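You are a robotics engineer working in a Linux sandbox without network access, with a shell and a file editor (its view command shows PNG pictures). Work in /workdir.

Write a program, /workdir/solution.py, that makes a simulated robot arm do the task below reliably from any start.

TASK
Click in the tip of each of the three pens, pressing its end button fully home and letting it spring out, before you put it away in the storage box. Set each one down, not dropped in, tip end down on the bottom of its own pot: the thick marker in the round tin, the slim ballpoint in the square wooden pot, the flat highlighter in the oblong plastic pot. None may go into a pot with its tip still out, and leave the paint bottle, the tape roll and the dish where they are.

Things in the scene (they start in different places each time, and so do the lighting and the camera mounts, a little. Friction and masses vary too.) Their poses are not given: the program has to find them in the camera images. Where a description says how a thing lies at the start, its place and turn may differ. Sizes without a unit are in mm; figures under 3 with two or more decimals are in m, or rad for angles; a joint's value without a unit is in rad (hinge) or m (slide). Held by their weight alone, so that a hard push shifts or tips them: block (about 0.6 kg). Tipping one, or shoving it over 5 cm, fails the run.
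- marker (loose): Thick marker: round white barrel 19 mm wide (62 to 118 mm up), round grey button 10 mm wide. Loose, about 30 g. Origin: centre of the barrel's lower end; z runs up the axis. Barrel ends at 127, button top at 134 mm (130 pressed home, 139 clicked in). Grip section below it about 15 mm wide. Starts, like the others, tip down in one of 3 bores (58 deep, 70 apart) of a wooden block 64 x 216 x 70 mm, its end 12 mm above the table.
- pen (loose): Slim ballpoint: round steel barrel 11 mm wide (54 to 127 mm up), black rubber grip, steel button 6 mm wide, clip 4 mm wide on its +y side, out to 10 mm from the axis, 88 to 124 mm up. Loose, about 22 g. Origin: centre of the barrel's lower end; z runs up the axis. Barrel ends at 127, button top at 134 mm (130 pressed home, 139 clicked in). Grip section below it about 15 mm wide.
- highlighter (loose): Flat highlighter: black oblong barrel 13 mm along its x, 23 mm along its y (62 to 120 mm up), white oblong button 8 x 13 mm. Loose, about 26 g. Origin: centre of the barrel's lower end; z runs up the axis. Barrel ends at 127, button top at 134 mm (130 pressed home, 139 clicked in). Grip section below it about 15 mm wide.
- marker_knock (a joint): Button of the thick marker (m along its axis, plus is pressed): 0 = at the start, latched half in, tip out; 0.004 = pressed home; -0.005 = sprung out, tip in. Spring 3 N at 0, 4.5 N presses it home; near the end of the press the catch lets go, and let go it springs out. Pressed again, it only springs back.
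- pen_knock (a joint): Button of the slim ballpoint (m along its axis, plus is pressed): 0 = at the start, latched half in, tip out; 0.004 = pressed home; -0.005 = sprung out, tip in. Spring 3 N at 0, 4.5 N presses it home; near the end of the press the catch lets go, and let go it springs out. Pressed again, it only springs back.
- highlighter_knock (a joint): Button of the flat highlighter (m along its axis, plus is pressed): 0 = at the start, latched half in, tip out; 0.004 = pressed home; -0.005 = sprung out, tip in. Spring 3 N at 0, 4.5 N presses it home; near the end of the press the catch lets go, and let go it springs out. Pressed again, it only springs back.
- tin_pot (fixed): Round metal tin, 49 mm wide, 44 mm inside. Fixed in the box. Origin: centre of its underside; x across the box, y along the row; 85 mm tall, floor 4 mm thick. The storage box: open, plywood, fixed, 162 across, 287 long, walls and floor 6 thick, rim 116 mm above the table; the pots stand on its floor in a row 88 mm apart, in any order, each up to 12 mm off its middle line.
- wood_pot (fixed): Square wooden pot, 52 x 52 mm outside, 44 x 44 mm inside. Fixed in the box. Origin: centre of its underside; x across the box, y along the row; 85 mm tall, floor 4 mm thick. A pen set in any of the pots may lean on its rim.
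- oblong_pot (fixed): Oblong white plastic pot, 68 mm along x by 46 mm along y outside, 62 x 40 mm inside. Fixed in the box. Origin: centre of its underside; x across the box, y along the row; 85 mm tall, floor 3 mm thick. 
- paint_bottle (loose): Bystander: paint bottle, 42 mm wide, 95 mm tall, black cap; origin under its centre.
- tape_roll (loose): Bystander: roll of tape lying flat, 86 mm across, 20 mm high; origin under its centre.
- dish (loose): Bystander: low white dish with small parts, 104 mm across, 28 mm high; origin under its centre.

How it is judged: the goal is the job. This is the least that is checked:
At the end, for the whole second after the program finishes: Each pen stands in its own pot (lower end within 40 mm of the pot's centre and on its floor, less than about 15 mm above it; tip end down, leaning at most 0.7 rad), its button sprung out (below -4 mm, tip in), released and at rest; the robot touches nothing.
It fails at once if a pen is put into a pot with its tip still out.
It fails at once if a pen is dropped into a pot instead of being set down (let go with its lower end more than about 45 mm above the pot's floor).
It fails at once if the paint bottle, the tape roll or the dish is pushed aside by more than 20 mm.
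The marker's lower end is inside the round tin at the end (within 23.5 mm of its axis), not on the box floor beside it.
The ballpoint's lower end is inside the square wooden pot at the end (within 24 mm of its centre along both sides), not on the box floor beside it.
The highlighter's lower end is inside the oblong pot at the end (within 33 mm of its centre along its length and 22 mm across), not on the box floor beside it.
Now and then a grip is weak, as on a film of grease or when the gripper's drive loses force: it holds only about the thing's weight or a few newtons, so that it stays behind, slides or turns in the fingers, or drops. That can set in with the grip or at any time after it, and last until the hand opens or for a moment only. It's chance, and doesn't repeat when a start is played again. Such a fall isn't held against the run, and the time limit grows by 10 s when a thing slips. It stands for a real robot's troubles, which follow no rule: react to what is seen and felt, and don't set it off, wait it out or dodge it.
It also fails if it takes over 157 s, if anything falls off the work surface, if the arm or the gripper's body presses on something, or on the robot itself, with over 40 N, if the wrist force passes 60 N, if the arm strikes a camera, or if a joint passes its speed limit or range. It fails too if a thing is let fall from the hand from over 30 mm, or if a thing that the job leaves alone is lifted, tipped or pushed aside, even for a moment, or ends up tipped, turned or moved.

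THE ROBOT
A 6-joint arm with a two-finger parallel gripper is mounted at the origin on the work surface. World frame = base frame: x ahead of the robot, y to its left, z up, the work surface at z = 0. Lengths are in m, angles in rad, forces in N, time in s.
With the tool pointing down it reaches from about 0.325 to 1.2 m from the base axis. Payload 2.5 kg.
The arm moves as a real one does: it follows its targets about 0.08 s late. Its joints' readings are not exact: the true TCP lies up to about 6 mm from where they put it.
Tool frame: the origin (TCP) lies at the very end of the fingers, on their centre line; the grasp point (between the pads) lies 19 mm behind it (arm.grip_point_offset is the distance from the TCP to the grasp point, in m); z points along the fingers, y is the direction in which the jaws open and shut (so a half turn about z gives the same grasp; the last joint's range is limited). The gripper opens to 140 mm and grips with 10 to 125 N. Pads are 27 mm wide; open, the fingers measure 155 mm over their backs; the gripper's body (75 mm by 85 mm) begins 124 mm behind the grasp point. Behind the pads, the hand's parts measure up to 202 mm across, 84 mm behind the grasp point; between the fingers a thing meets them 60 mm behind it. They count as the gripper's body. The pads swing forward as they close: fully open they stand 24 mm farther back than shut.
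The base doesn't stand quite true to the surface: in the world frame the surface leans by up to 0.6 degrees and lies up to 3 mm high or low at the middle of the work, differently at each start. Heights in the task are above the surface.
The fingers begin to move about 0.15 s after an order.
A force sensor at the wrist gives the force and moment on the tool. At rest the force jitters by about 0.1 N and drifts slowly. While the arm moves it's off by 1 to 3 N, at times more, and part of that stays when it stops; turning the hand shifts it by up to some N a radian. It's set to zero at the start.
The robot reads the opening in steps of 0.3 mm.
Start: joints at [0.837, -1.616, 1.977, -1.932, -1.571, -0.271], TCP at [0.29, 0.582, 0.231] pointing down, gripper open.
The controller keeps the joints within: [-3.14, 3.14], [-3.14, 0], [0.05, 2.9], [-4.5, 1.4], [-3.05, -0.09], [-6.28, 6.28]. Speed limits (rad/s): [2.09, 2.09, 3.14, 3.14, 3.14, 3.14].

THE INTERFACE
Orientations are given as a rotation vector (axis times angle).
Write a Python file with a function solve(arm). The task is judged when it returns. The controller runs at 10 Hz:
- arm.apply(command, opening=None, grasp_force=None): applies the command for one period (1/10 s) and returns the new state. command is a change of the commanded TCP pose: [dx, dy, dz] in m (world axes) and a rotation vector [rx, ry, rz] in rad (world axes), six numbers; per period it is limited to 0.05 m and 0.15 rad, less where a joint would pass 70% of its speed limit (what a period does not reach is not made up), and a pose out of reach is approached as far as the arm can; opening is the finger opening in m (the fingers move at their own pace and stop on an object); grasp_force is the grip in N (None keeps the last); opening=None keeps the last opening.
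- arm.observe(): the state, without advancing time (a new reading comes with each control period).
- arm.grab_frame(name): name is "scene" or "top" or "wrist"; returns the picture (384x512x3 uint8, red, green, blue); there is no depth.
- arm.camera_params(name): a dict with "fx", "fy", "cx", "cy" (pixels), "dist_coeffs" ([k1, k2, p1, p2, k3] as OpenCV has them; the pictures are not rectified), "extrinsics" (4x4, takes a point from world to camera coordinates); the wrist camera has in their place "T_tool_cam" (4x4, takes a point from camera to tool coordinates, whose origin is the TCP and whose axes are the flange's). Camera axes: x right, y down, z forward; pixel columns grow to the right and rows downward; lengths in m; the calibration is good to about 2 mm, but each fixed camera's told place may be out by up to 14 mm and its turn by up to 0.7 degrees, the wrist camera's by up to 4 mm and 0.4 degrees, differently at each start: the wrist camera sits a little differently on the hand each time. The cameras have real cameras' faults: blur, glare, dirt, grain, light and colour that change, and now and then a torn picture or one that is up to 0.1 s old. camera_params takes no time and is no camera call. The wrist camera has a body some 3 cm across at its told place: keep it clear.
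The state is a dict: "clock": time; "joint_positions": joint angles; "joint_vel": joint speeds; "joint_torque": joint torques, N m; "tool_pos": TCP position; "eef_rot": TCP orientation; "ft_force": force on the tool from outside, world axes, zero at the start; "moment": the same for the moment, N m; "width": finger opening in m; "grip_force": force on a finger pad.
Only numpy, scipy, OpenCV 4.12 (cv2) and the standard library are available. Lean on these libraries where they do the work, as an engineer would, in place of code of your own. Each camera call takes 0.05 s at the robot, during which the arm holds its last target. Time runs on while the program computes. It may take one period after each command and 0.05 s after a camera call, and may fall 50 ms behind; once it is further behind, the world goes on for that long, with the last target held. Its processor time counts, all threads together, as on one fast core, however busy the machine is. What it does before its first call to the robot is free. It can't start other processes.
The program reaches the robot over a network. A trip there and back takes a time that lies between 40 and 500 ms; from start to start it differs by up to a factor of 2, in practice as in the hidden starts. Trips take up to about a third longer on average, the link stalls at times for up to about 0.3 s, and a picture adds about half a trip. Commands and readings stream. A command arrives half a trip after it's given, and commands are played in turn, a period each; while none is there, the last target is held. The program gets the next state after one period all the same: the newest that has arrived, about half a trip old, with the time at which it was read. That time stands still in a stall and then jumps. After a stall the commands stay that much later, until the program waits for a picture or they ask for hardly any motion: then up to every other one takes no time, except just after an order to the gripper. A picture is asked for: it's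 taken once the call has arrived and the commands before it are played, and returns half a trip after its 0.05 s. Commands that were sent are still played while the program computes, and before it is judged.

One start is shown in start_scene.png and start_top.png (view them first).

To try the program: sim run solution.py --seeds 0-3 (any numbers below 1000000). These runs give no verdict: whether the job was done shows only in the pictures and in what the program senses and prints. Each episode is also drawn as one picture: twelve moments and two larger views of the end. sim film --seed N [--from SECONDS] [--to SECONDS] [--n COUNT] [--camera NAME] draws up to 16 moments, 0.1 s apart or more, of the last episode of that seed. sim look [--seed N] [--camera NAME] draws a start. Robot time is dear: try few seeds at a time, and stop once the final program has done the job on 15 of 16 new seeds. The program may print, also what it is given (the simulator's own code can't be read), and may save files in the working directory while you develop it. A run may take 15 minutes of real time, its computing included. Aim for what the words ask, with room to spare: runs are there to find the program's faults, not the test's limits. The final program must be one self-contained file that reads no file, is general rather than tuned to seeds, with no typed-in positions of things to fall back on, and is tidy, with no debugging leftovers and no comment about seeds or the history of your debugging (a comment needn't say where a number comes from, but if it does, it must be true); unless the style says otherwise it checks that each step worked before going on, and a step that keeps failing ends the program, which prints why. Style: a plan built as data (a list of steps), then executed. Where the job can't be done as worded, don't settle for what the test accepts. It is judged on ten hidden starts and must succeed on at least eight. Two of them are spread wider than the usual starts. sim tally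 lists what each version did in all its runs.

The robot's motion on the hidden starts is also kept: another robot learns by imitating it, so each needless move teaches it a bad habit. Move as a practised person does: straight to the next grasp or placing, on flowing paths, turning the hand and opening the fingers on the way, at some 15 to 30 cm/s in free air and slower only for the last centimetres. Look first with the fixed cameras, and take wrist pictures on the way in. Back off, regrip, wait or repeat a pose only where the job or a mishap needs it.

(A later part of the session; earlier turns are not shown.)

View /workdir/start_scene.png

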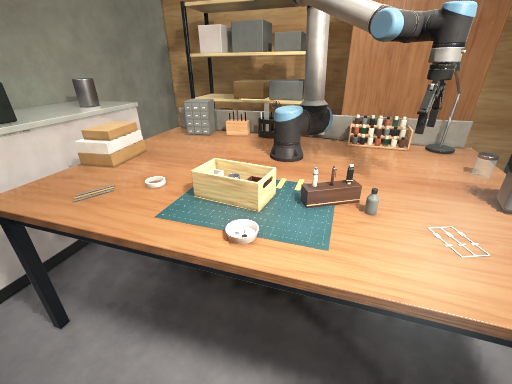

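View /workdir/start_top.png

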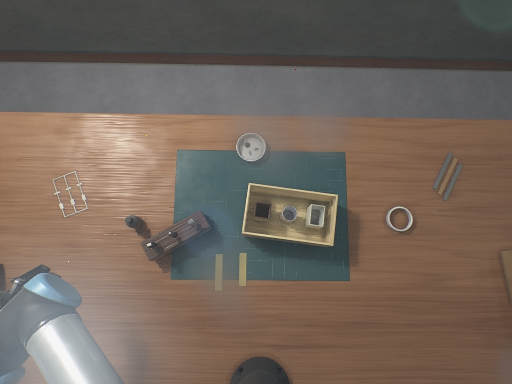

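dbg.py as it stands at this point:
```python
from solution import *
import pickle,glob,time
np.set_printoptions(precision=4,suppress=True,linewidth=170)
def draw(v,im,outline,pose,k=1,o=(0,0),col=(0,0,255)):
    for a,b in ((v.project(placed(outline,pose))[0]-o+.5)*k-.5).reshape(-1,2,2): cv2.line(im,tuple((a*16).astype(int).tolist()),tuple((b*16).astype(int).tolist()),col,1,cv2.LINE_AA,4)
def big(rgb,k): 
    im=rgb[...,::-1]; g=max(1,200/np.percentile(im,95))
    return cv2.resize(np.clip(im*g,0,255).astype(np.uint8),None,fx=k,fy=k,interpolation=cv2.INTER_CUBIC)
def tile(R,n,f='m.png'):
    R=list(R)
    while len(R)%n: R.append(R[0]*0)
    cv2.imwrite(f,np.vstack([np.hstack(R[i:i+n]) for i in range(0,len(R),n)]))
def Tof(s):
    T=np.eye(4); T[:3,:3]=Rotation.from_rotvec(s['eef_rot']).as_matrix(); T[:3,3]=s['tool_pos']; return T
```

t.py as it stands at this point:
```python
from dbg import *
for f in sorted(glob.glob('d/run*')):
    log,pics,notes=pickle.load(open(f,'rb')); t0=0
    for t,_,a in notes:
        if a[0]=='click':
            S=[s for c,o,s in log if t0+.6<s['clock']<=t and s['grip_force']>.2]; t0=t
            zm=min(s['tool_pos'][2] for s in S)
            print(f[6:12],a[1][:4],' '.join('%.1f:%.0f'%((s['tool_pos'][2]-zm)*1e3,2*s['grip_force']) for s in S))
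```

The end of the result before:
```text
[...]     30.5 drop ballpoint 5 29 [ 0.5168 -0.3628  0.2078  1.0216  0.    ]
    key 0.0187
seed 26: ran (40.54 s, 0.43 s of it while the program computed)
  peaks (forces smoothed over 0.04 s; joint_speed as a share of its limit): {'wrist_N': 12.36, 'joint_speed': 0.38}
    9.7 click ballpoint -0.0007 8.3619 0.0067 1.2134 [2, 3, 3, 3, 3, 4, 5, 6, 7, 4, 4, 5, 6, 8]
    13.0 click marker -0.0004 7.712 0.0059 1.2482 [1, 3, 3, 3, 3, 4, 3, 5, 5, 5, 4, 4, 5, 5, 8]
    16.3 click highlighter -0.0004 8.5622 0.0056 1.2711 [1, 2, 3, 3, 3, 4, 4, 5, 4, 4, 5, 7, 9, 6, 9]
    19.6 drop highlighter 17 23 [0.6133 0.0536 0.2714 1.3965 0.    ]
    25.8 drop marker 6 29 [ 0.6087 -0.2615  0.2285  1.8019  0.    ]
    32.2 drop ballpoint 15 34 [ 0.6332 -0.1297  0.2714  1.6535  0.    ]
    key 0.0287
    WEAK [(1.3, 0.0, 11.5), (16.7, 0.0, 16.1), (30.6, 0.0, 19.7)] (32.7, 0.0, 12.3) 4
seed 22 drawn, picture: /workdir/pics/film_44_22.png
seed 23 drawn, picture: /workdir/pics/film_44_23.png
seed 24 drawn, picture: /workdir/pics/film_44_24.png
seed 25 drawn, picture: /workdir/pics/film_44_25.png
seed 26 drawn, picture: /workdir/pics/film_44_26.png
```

```bash
cd /workdir; mkdir -p drop; for k in 0.0133 0.0216 0.0159 0.0187 0.0287; do cp d/run_$k.pkl drop/; done; python3 - <<'E'
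from dbg import *
R=[]
for k in '0.0133 0.0216 0.0159 0.0187 0.0287'.split():
    log,pics,notes=pickle.load(open('drop/run_%s.pkl'%k,'rb'))
    R+=[big(p[1],1) for p in pics[3:] if p[0]=='wrist']+[big(pics[-2][1][100:292,128:384],2)]
tile(R,4)
E
```

View /workdir/m.png

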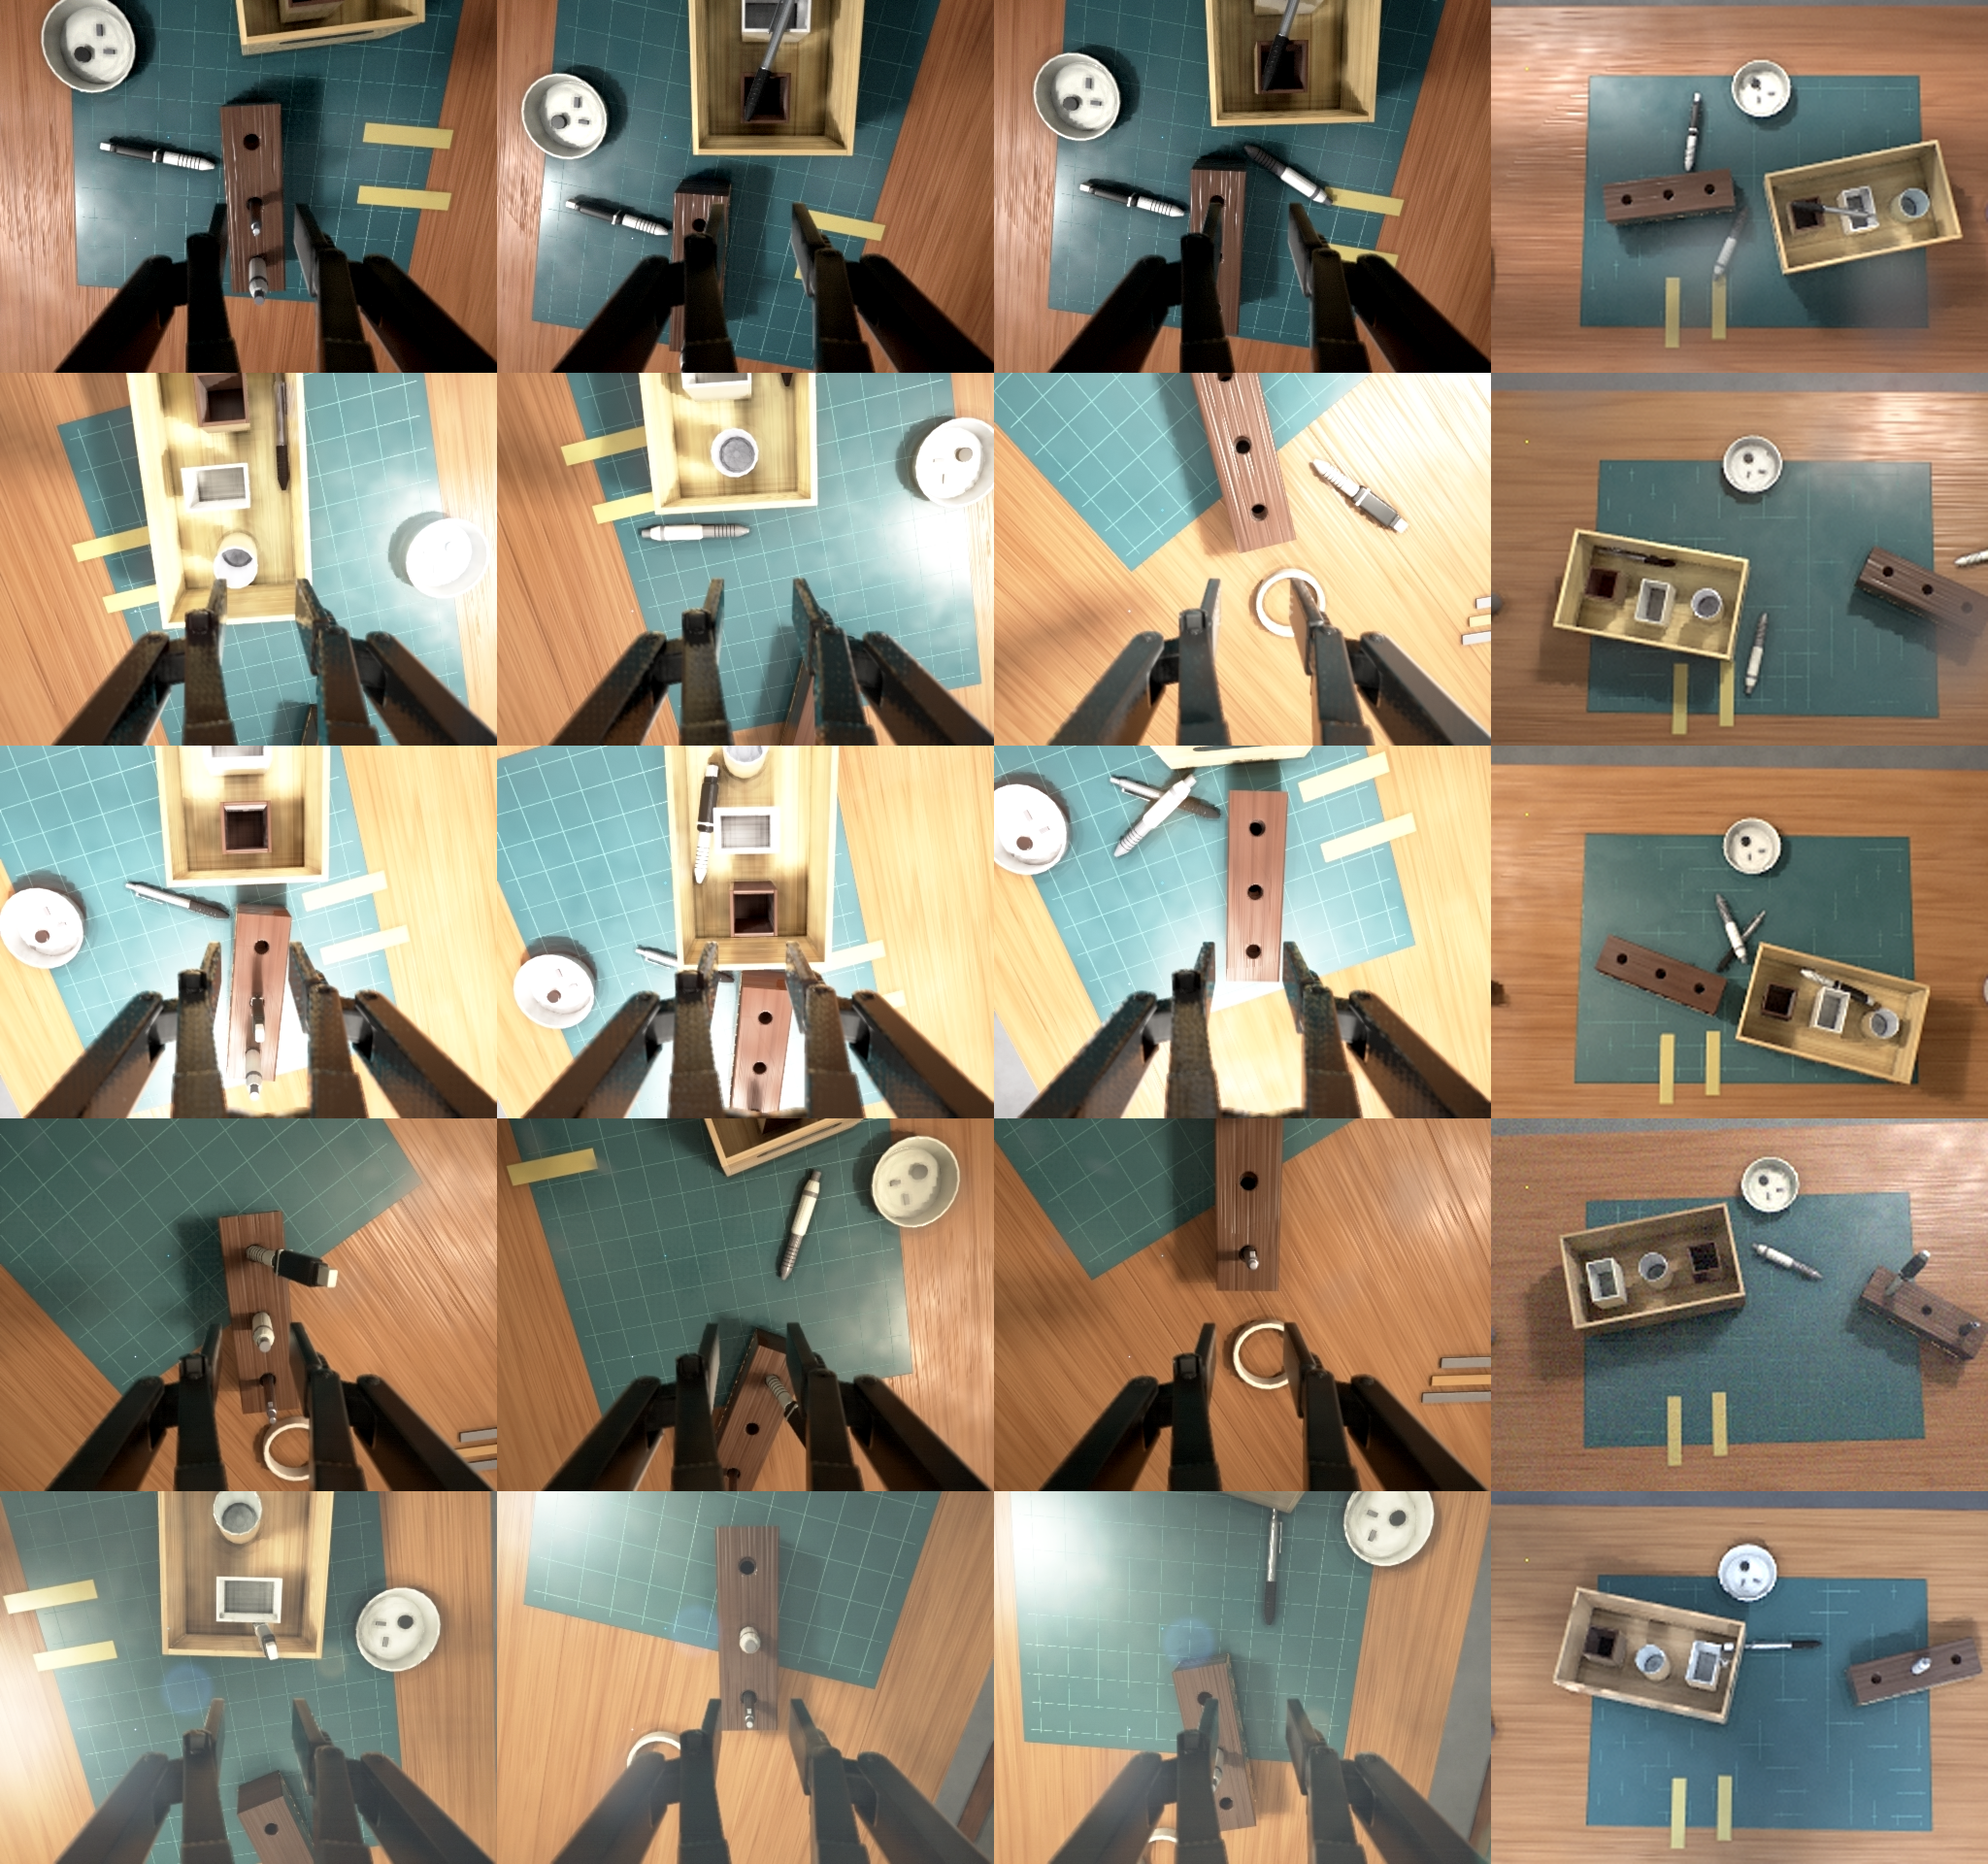

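```bash
cd /workdir; cat solution.py > probe.py; cat >> probe.py <<'E'
def solve(arm):
    global GRIP
    GRIP=10.
    j=Job(arm); j.survey(); j.inspect_block(); h=j.hand
    for f,name in j.pen_steps()[3:12:3]:
        q=child(j.block,j.seats[name]); yaw=j.yaw_along(j.block)+(j.highlighter_turn if name=='highlighter' else 0)
        g=hand_pose(q[:3]+.115*UP,yaw); h.set_fingers(OPENING)
        h.move([(raised(h.pose,max(0,.19-h.pose[2])),FAST),(raised(g,.06),FAST),(g,.15)]); h.set_fingers(0,GRIP); h.hold(7); g0=h.state['grip_force']
        h.move([(raised(g,.03),.15)]); h.look('wrist'); F=[]
        for p in list(h.path([(raised(g,-.016),.08)]))+[raised(g,-.016)]*6:
            h.step(p); F.append(round(h.push))
            if h.push>48: break
        log('push',name,g0,F); h.set_fingers(OPENING); h.hold(5)
E
cat rec.py >> probe.py;  sim run probe.py --seeds 27-29 | grep -E "push|key|Err|seed .*:|peaks"; python3 - <<'E'
from dbg import *
R=[]
for k in '0.0583 0.0282 0.0243 0.0317 0.0268 0.0056 0.0212'.split():
    log,pics,notes=pickle.load(open('d/run_%s.pkl'%k,'rb'))
    R+=[big(p[1],3)[390:840,650:950] for p in pics[3:6]]
tile(R,6)
E
```

View /workdir/m.png

```text
seed 27: ran (19.8 s, 0.46 s of it while the program computed)
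  peaks (forces smoothed over 0.04 s; joint_speed as a share of its limit): {'wrist_N': 53.07, 'joint_speed': 0.29}
    8.2 push highlighter 13.19 [0, 0, 0, 0, 0, 0, 0, 30, 38, 38, 44, 41, 52]
    13.0 push ballpoint 12.2073 [0, 0, 0, 0, 0, 0, 0, 30, 37, 41, 42, 48]
    17.8 push marker 10.5497 [0, 0, 0, 1, 1, 1, 0, 20, 35, 37, 39, 49]
    key 0.0048
seed 28: ran (22.18 s, 0.41 s of it while the program computed)
  peaks (forces smoothed over 0.04 s; joint_speed as a share of its limit): {'wrist_N': 46.2, 'joint_speed': 0.32}
    9.6 push marker 10.6327 [0, 0, 0, 0, 0, -1, 0, -1, 29, 35, 40, 42, 37, 36, 36, 36]
    14.9 push highlighter 13.5674 [0, 0, 0, 0, 1, 0, 1, 0, 34, 38, 39, 46, 45, 45, 45, 45]
    20.2 push ballpoint 12.3431 [0, 0, 0, 0, 0, 0, 0, 0, 30, 34, 35, 36, 39, 38, 38, 38]
    key 0.0216
seed 29: stopped at 8.95 s: the force at the wrist passed 60 N (8.95 s, 0.43 s of it while the program computed)
  peaks (forces smoothed over 0.04 s; joint_speed as a share of its limit): {'wrist_N': 61.06, 'joint_speed': 0.46}
seed 27 drawn, picture: /workdir/pics/film_47_27.png
seed 28 drawn, picture: /workdir/pics/film_47_28.png
seed 29 drawn, picture: /workdir/pics/film_47_29.png
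```

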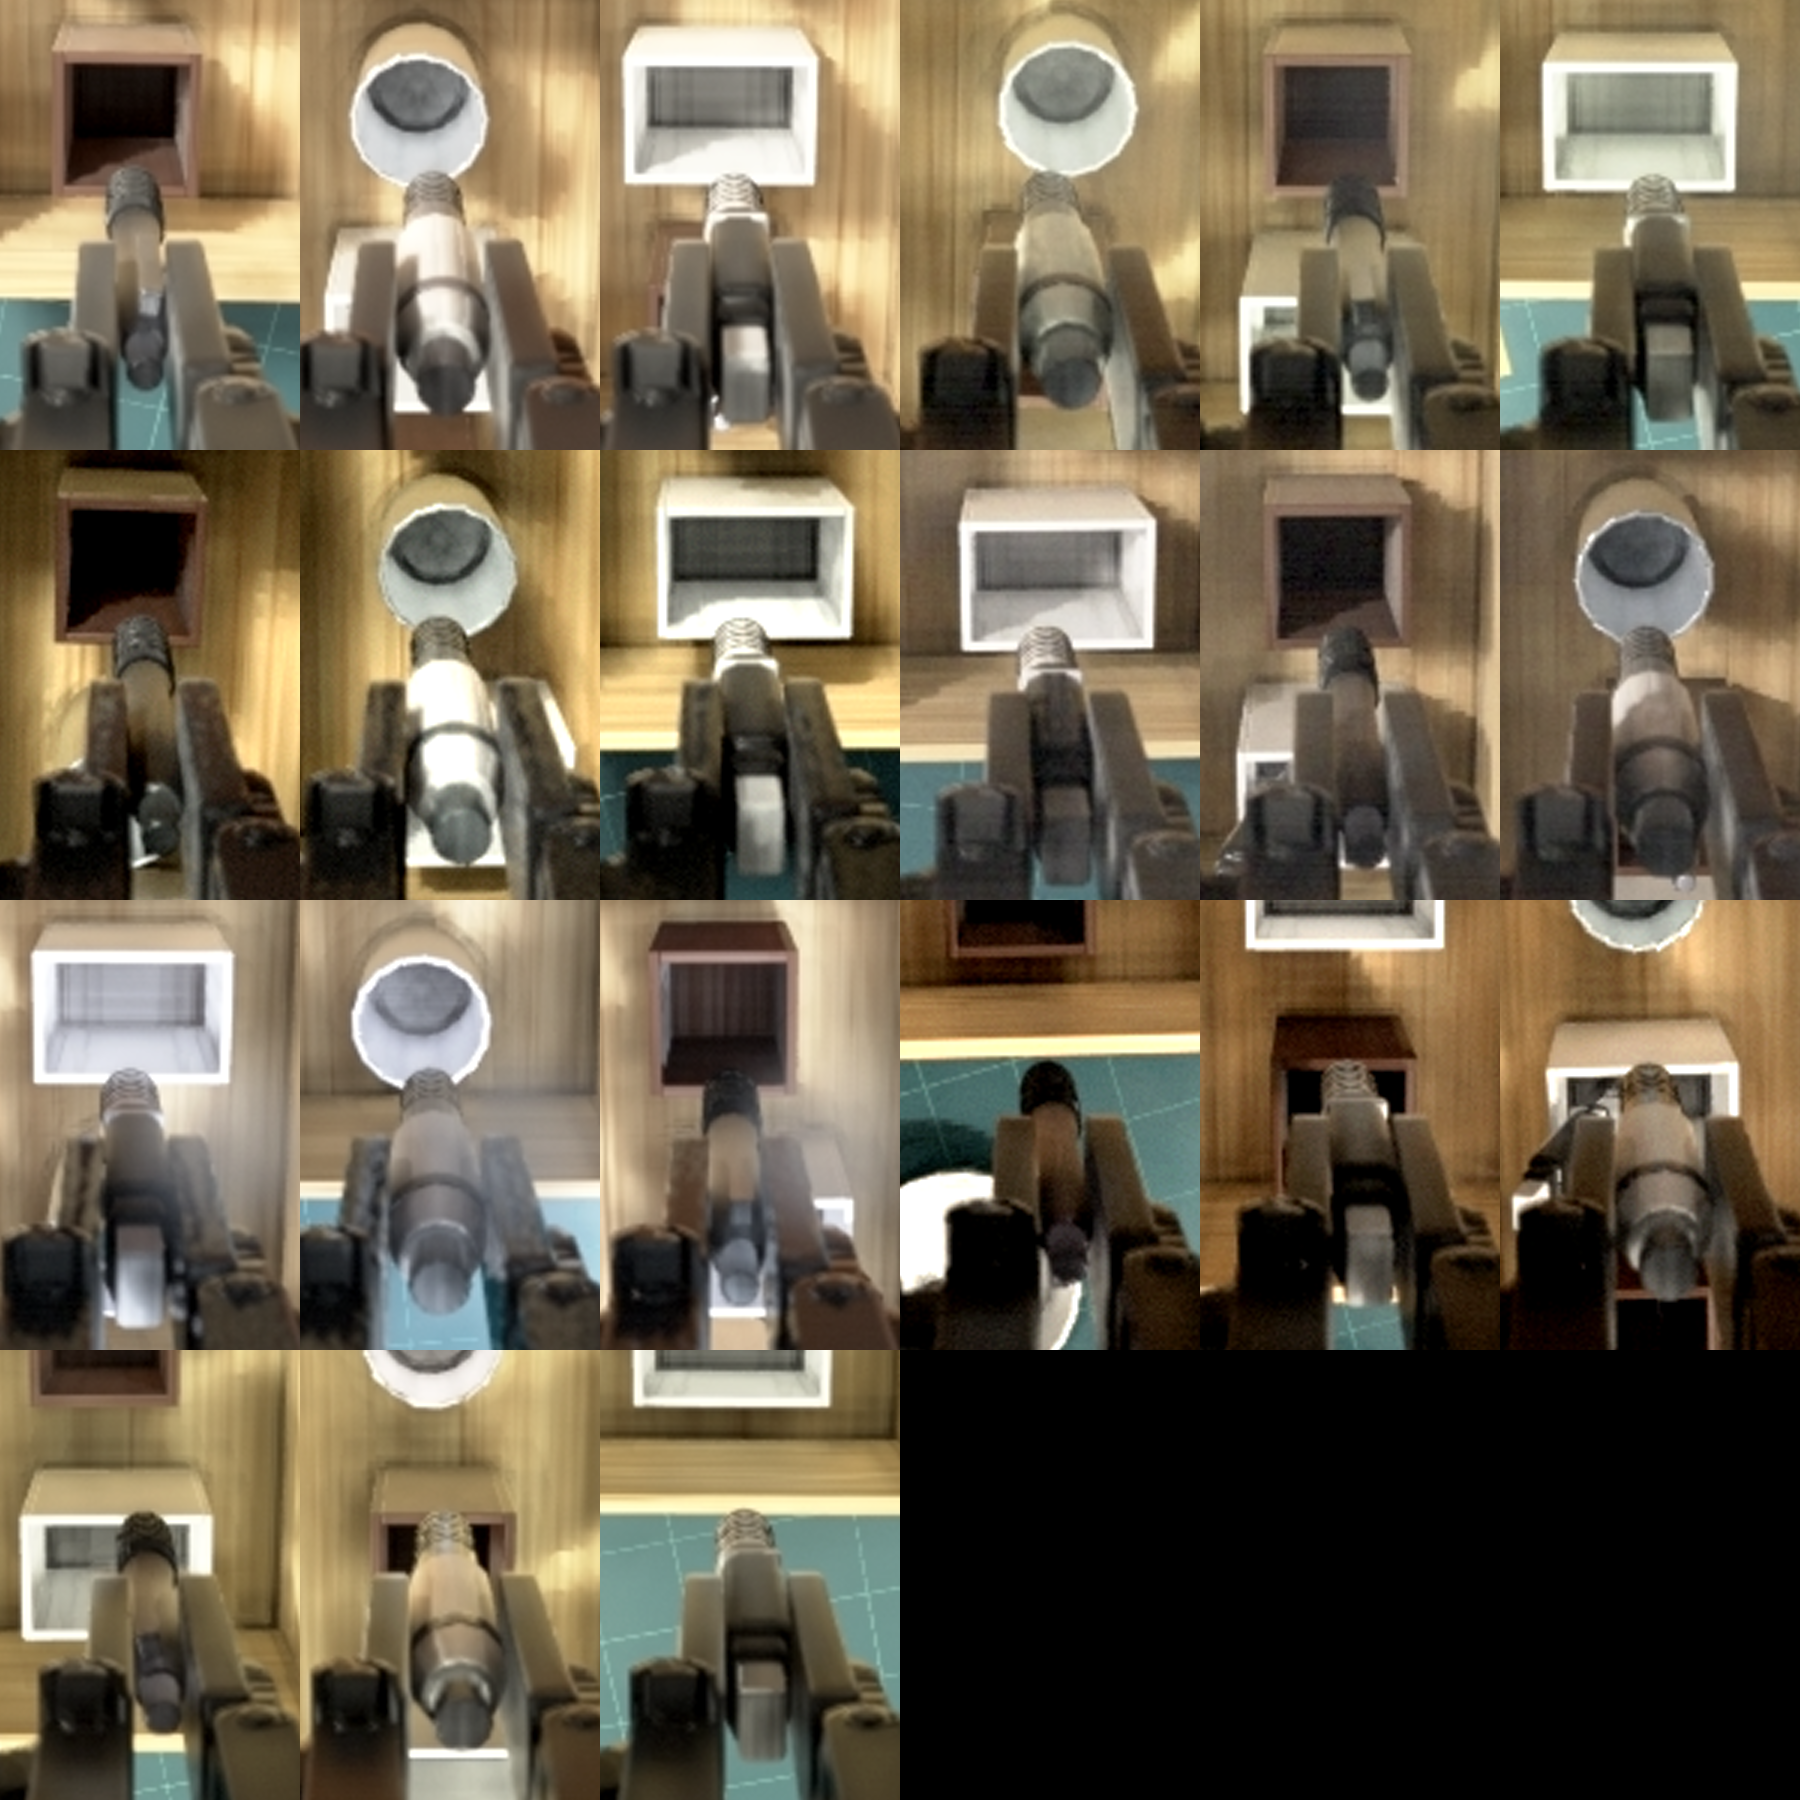

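```bash
cd /workdir; cat > t.py <<'E'
from dbg import *
def wv(k,i,d='drop'):
    log,pics,notes=pickle.load(open('%s/run_%s.pkl'%(d,k),'rb')); n,rgb,p,s=[q for q in pics[3:] if q[0]=='wrist'][i]
    return View(rgb,p,Tof(s)@p['T_tool_cam']),rgb
def back(v,uv,z):
    p=v.params; d=v.camera_to_world[:3,:3]@[(uv[0]-p['cx'])/p['fx'],(uv[1]-p['cy'])/p['fy'],1]; return v.eye+d*(z-v.eye[2])/d[2]
R=[];f=2048/1988
for k,i,r,a,b in (('0.0133',0,0,(214,166),(99,146)),('0.0216',2,1,(1312,461),(1406,528)),('0.0216',1,1,(749,530),(642,534)),('0.0187',1,3,(784,1279),(814,1171)),('0.0159',0,2,(229,916),(125,885)),('0.0287',2,4,(1270,1625),(1277,1507))):
    v,rgb=wv(k,i); A,B=[back(v,np.array(q)*f-[512*i,384*r],.012) for q in(a,b)]; d=(B-A)/np.linalg.norm(B-A); print(np.linalg.norm(B-A))
    s,t=np.meshgrid(np.arange(-.01,.16,.0002),np.arange(-.018,.018,.0002)); im=sample(big(rgb,1),v.project(A+s[...,None]*d+t[...,None]*np.cross(UP,d)))
    for x in range(50,850,50): cv2.line(im,(x,0),(x,12 if (x-50)%250 else 30),(0,0,255))
    R.append(im)
tile(R,2)
E
python3 t.py
```

View /workdir/m.png

```text
0.14222047192584428
0.1453332529505112
0.1408999982005744
0.1382452660937767
0.13945437158241233
0.14023936749542096
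```

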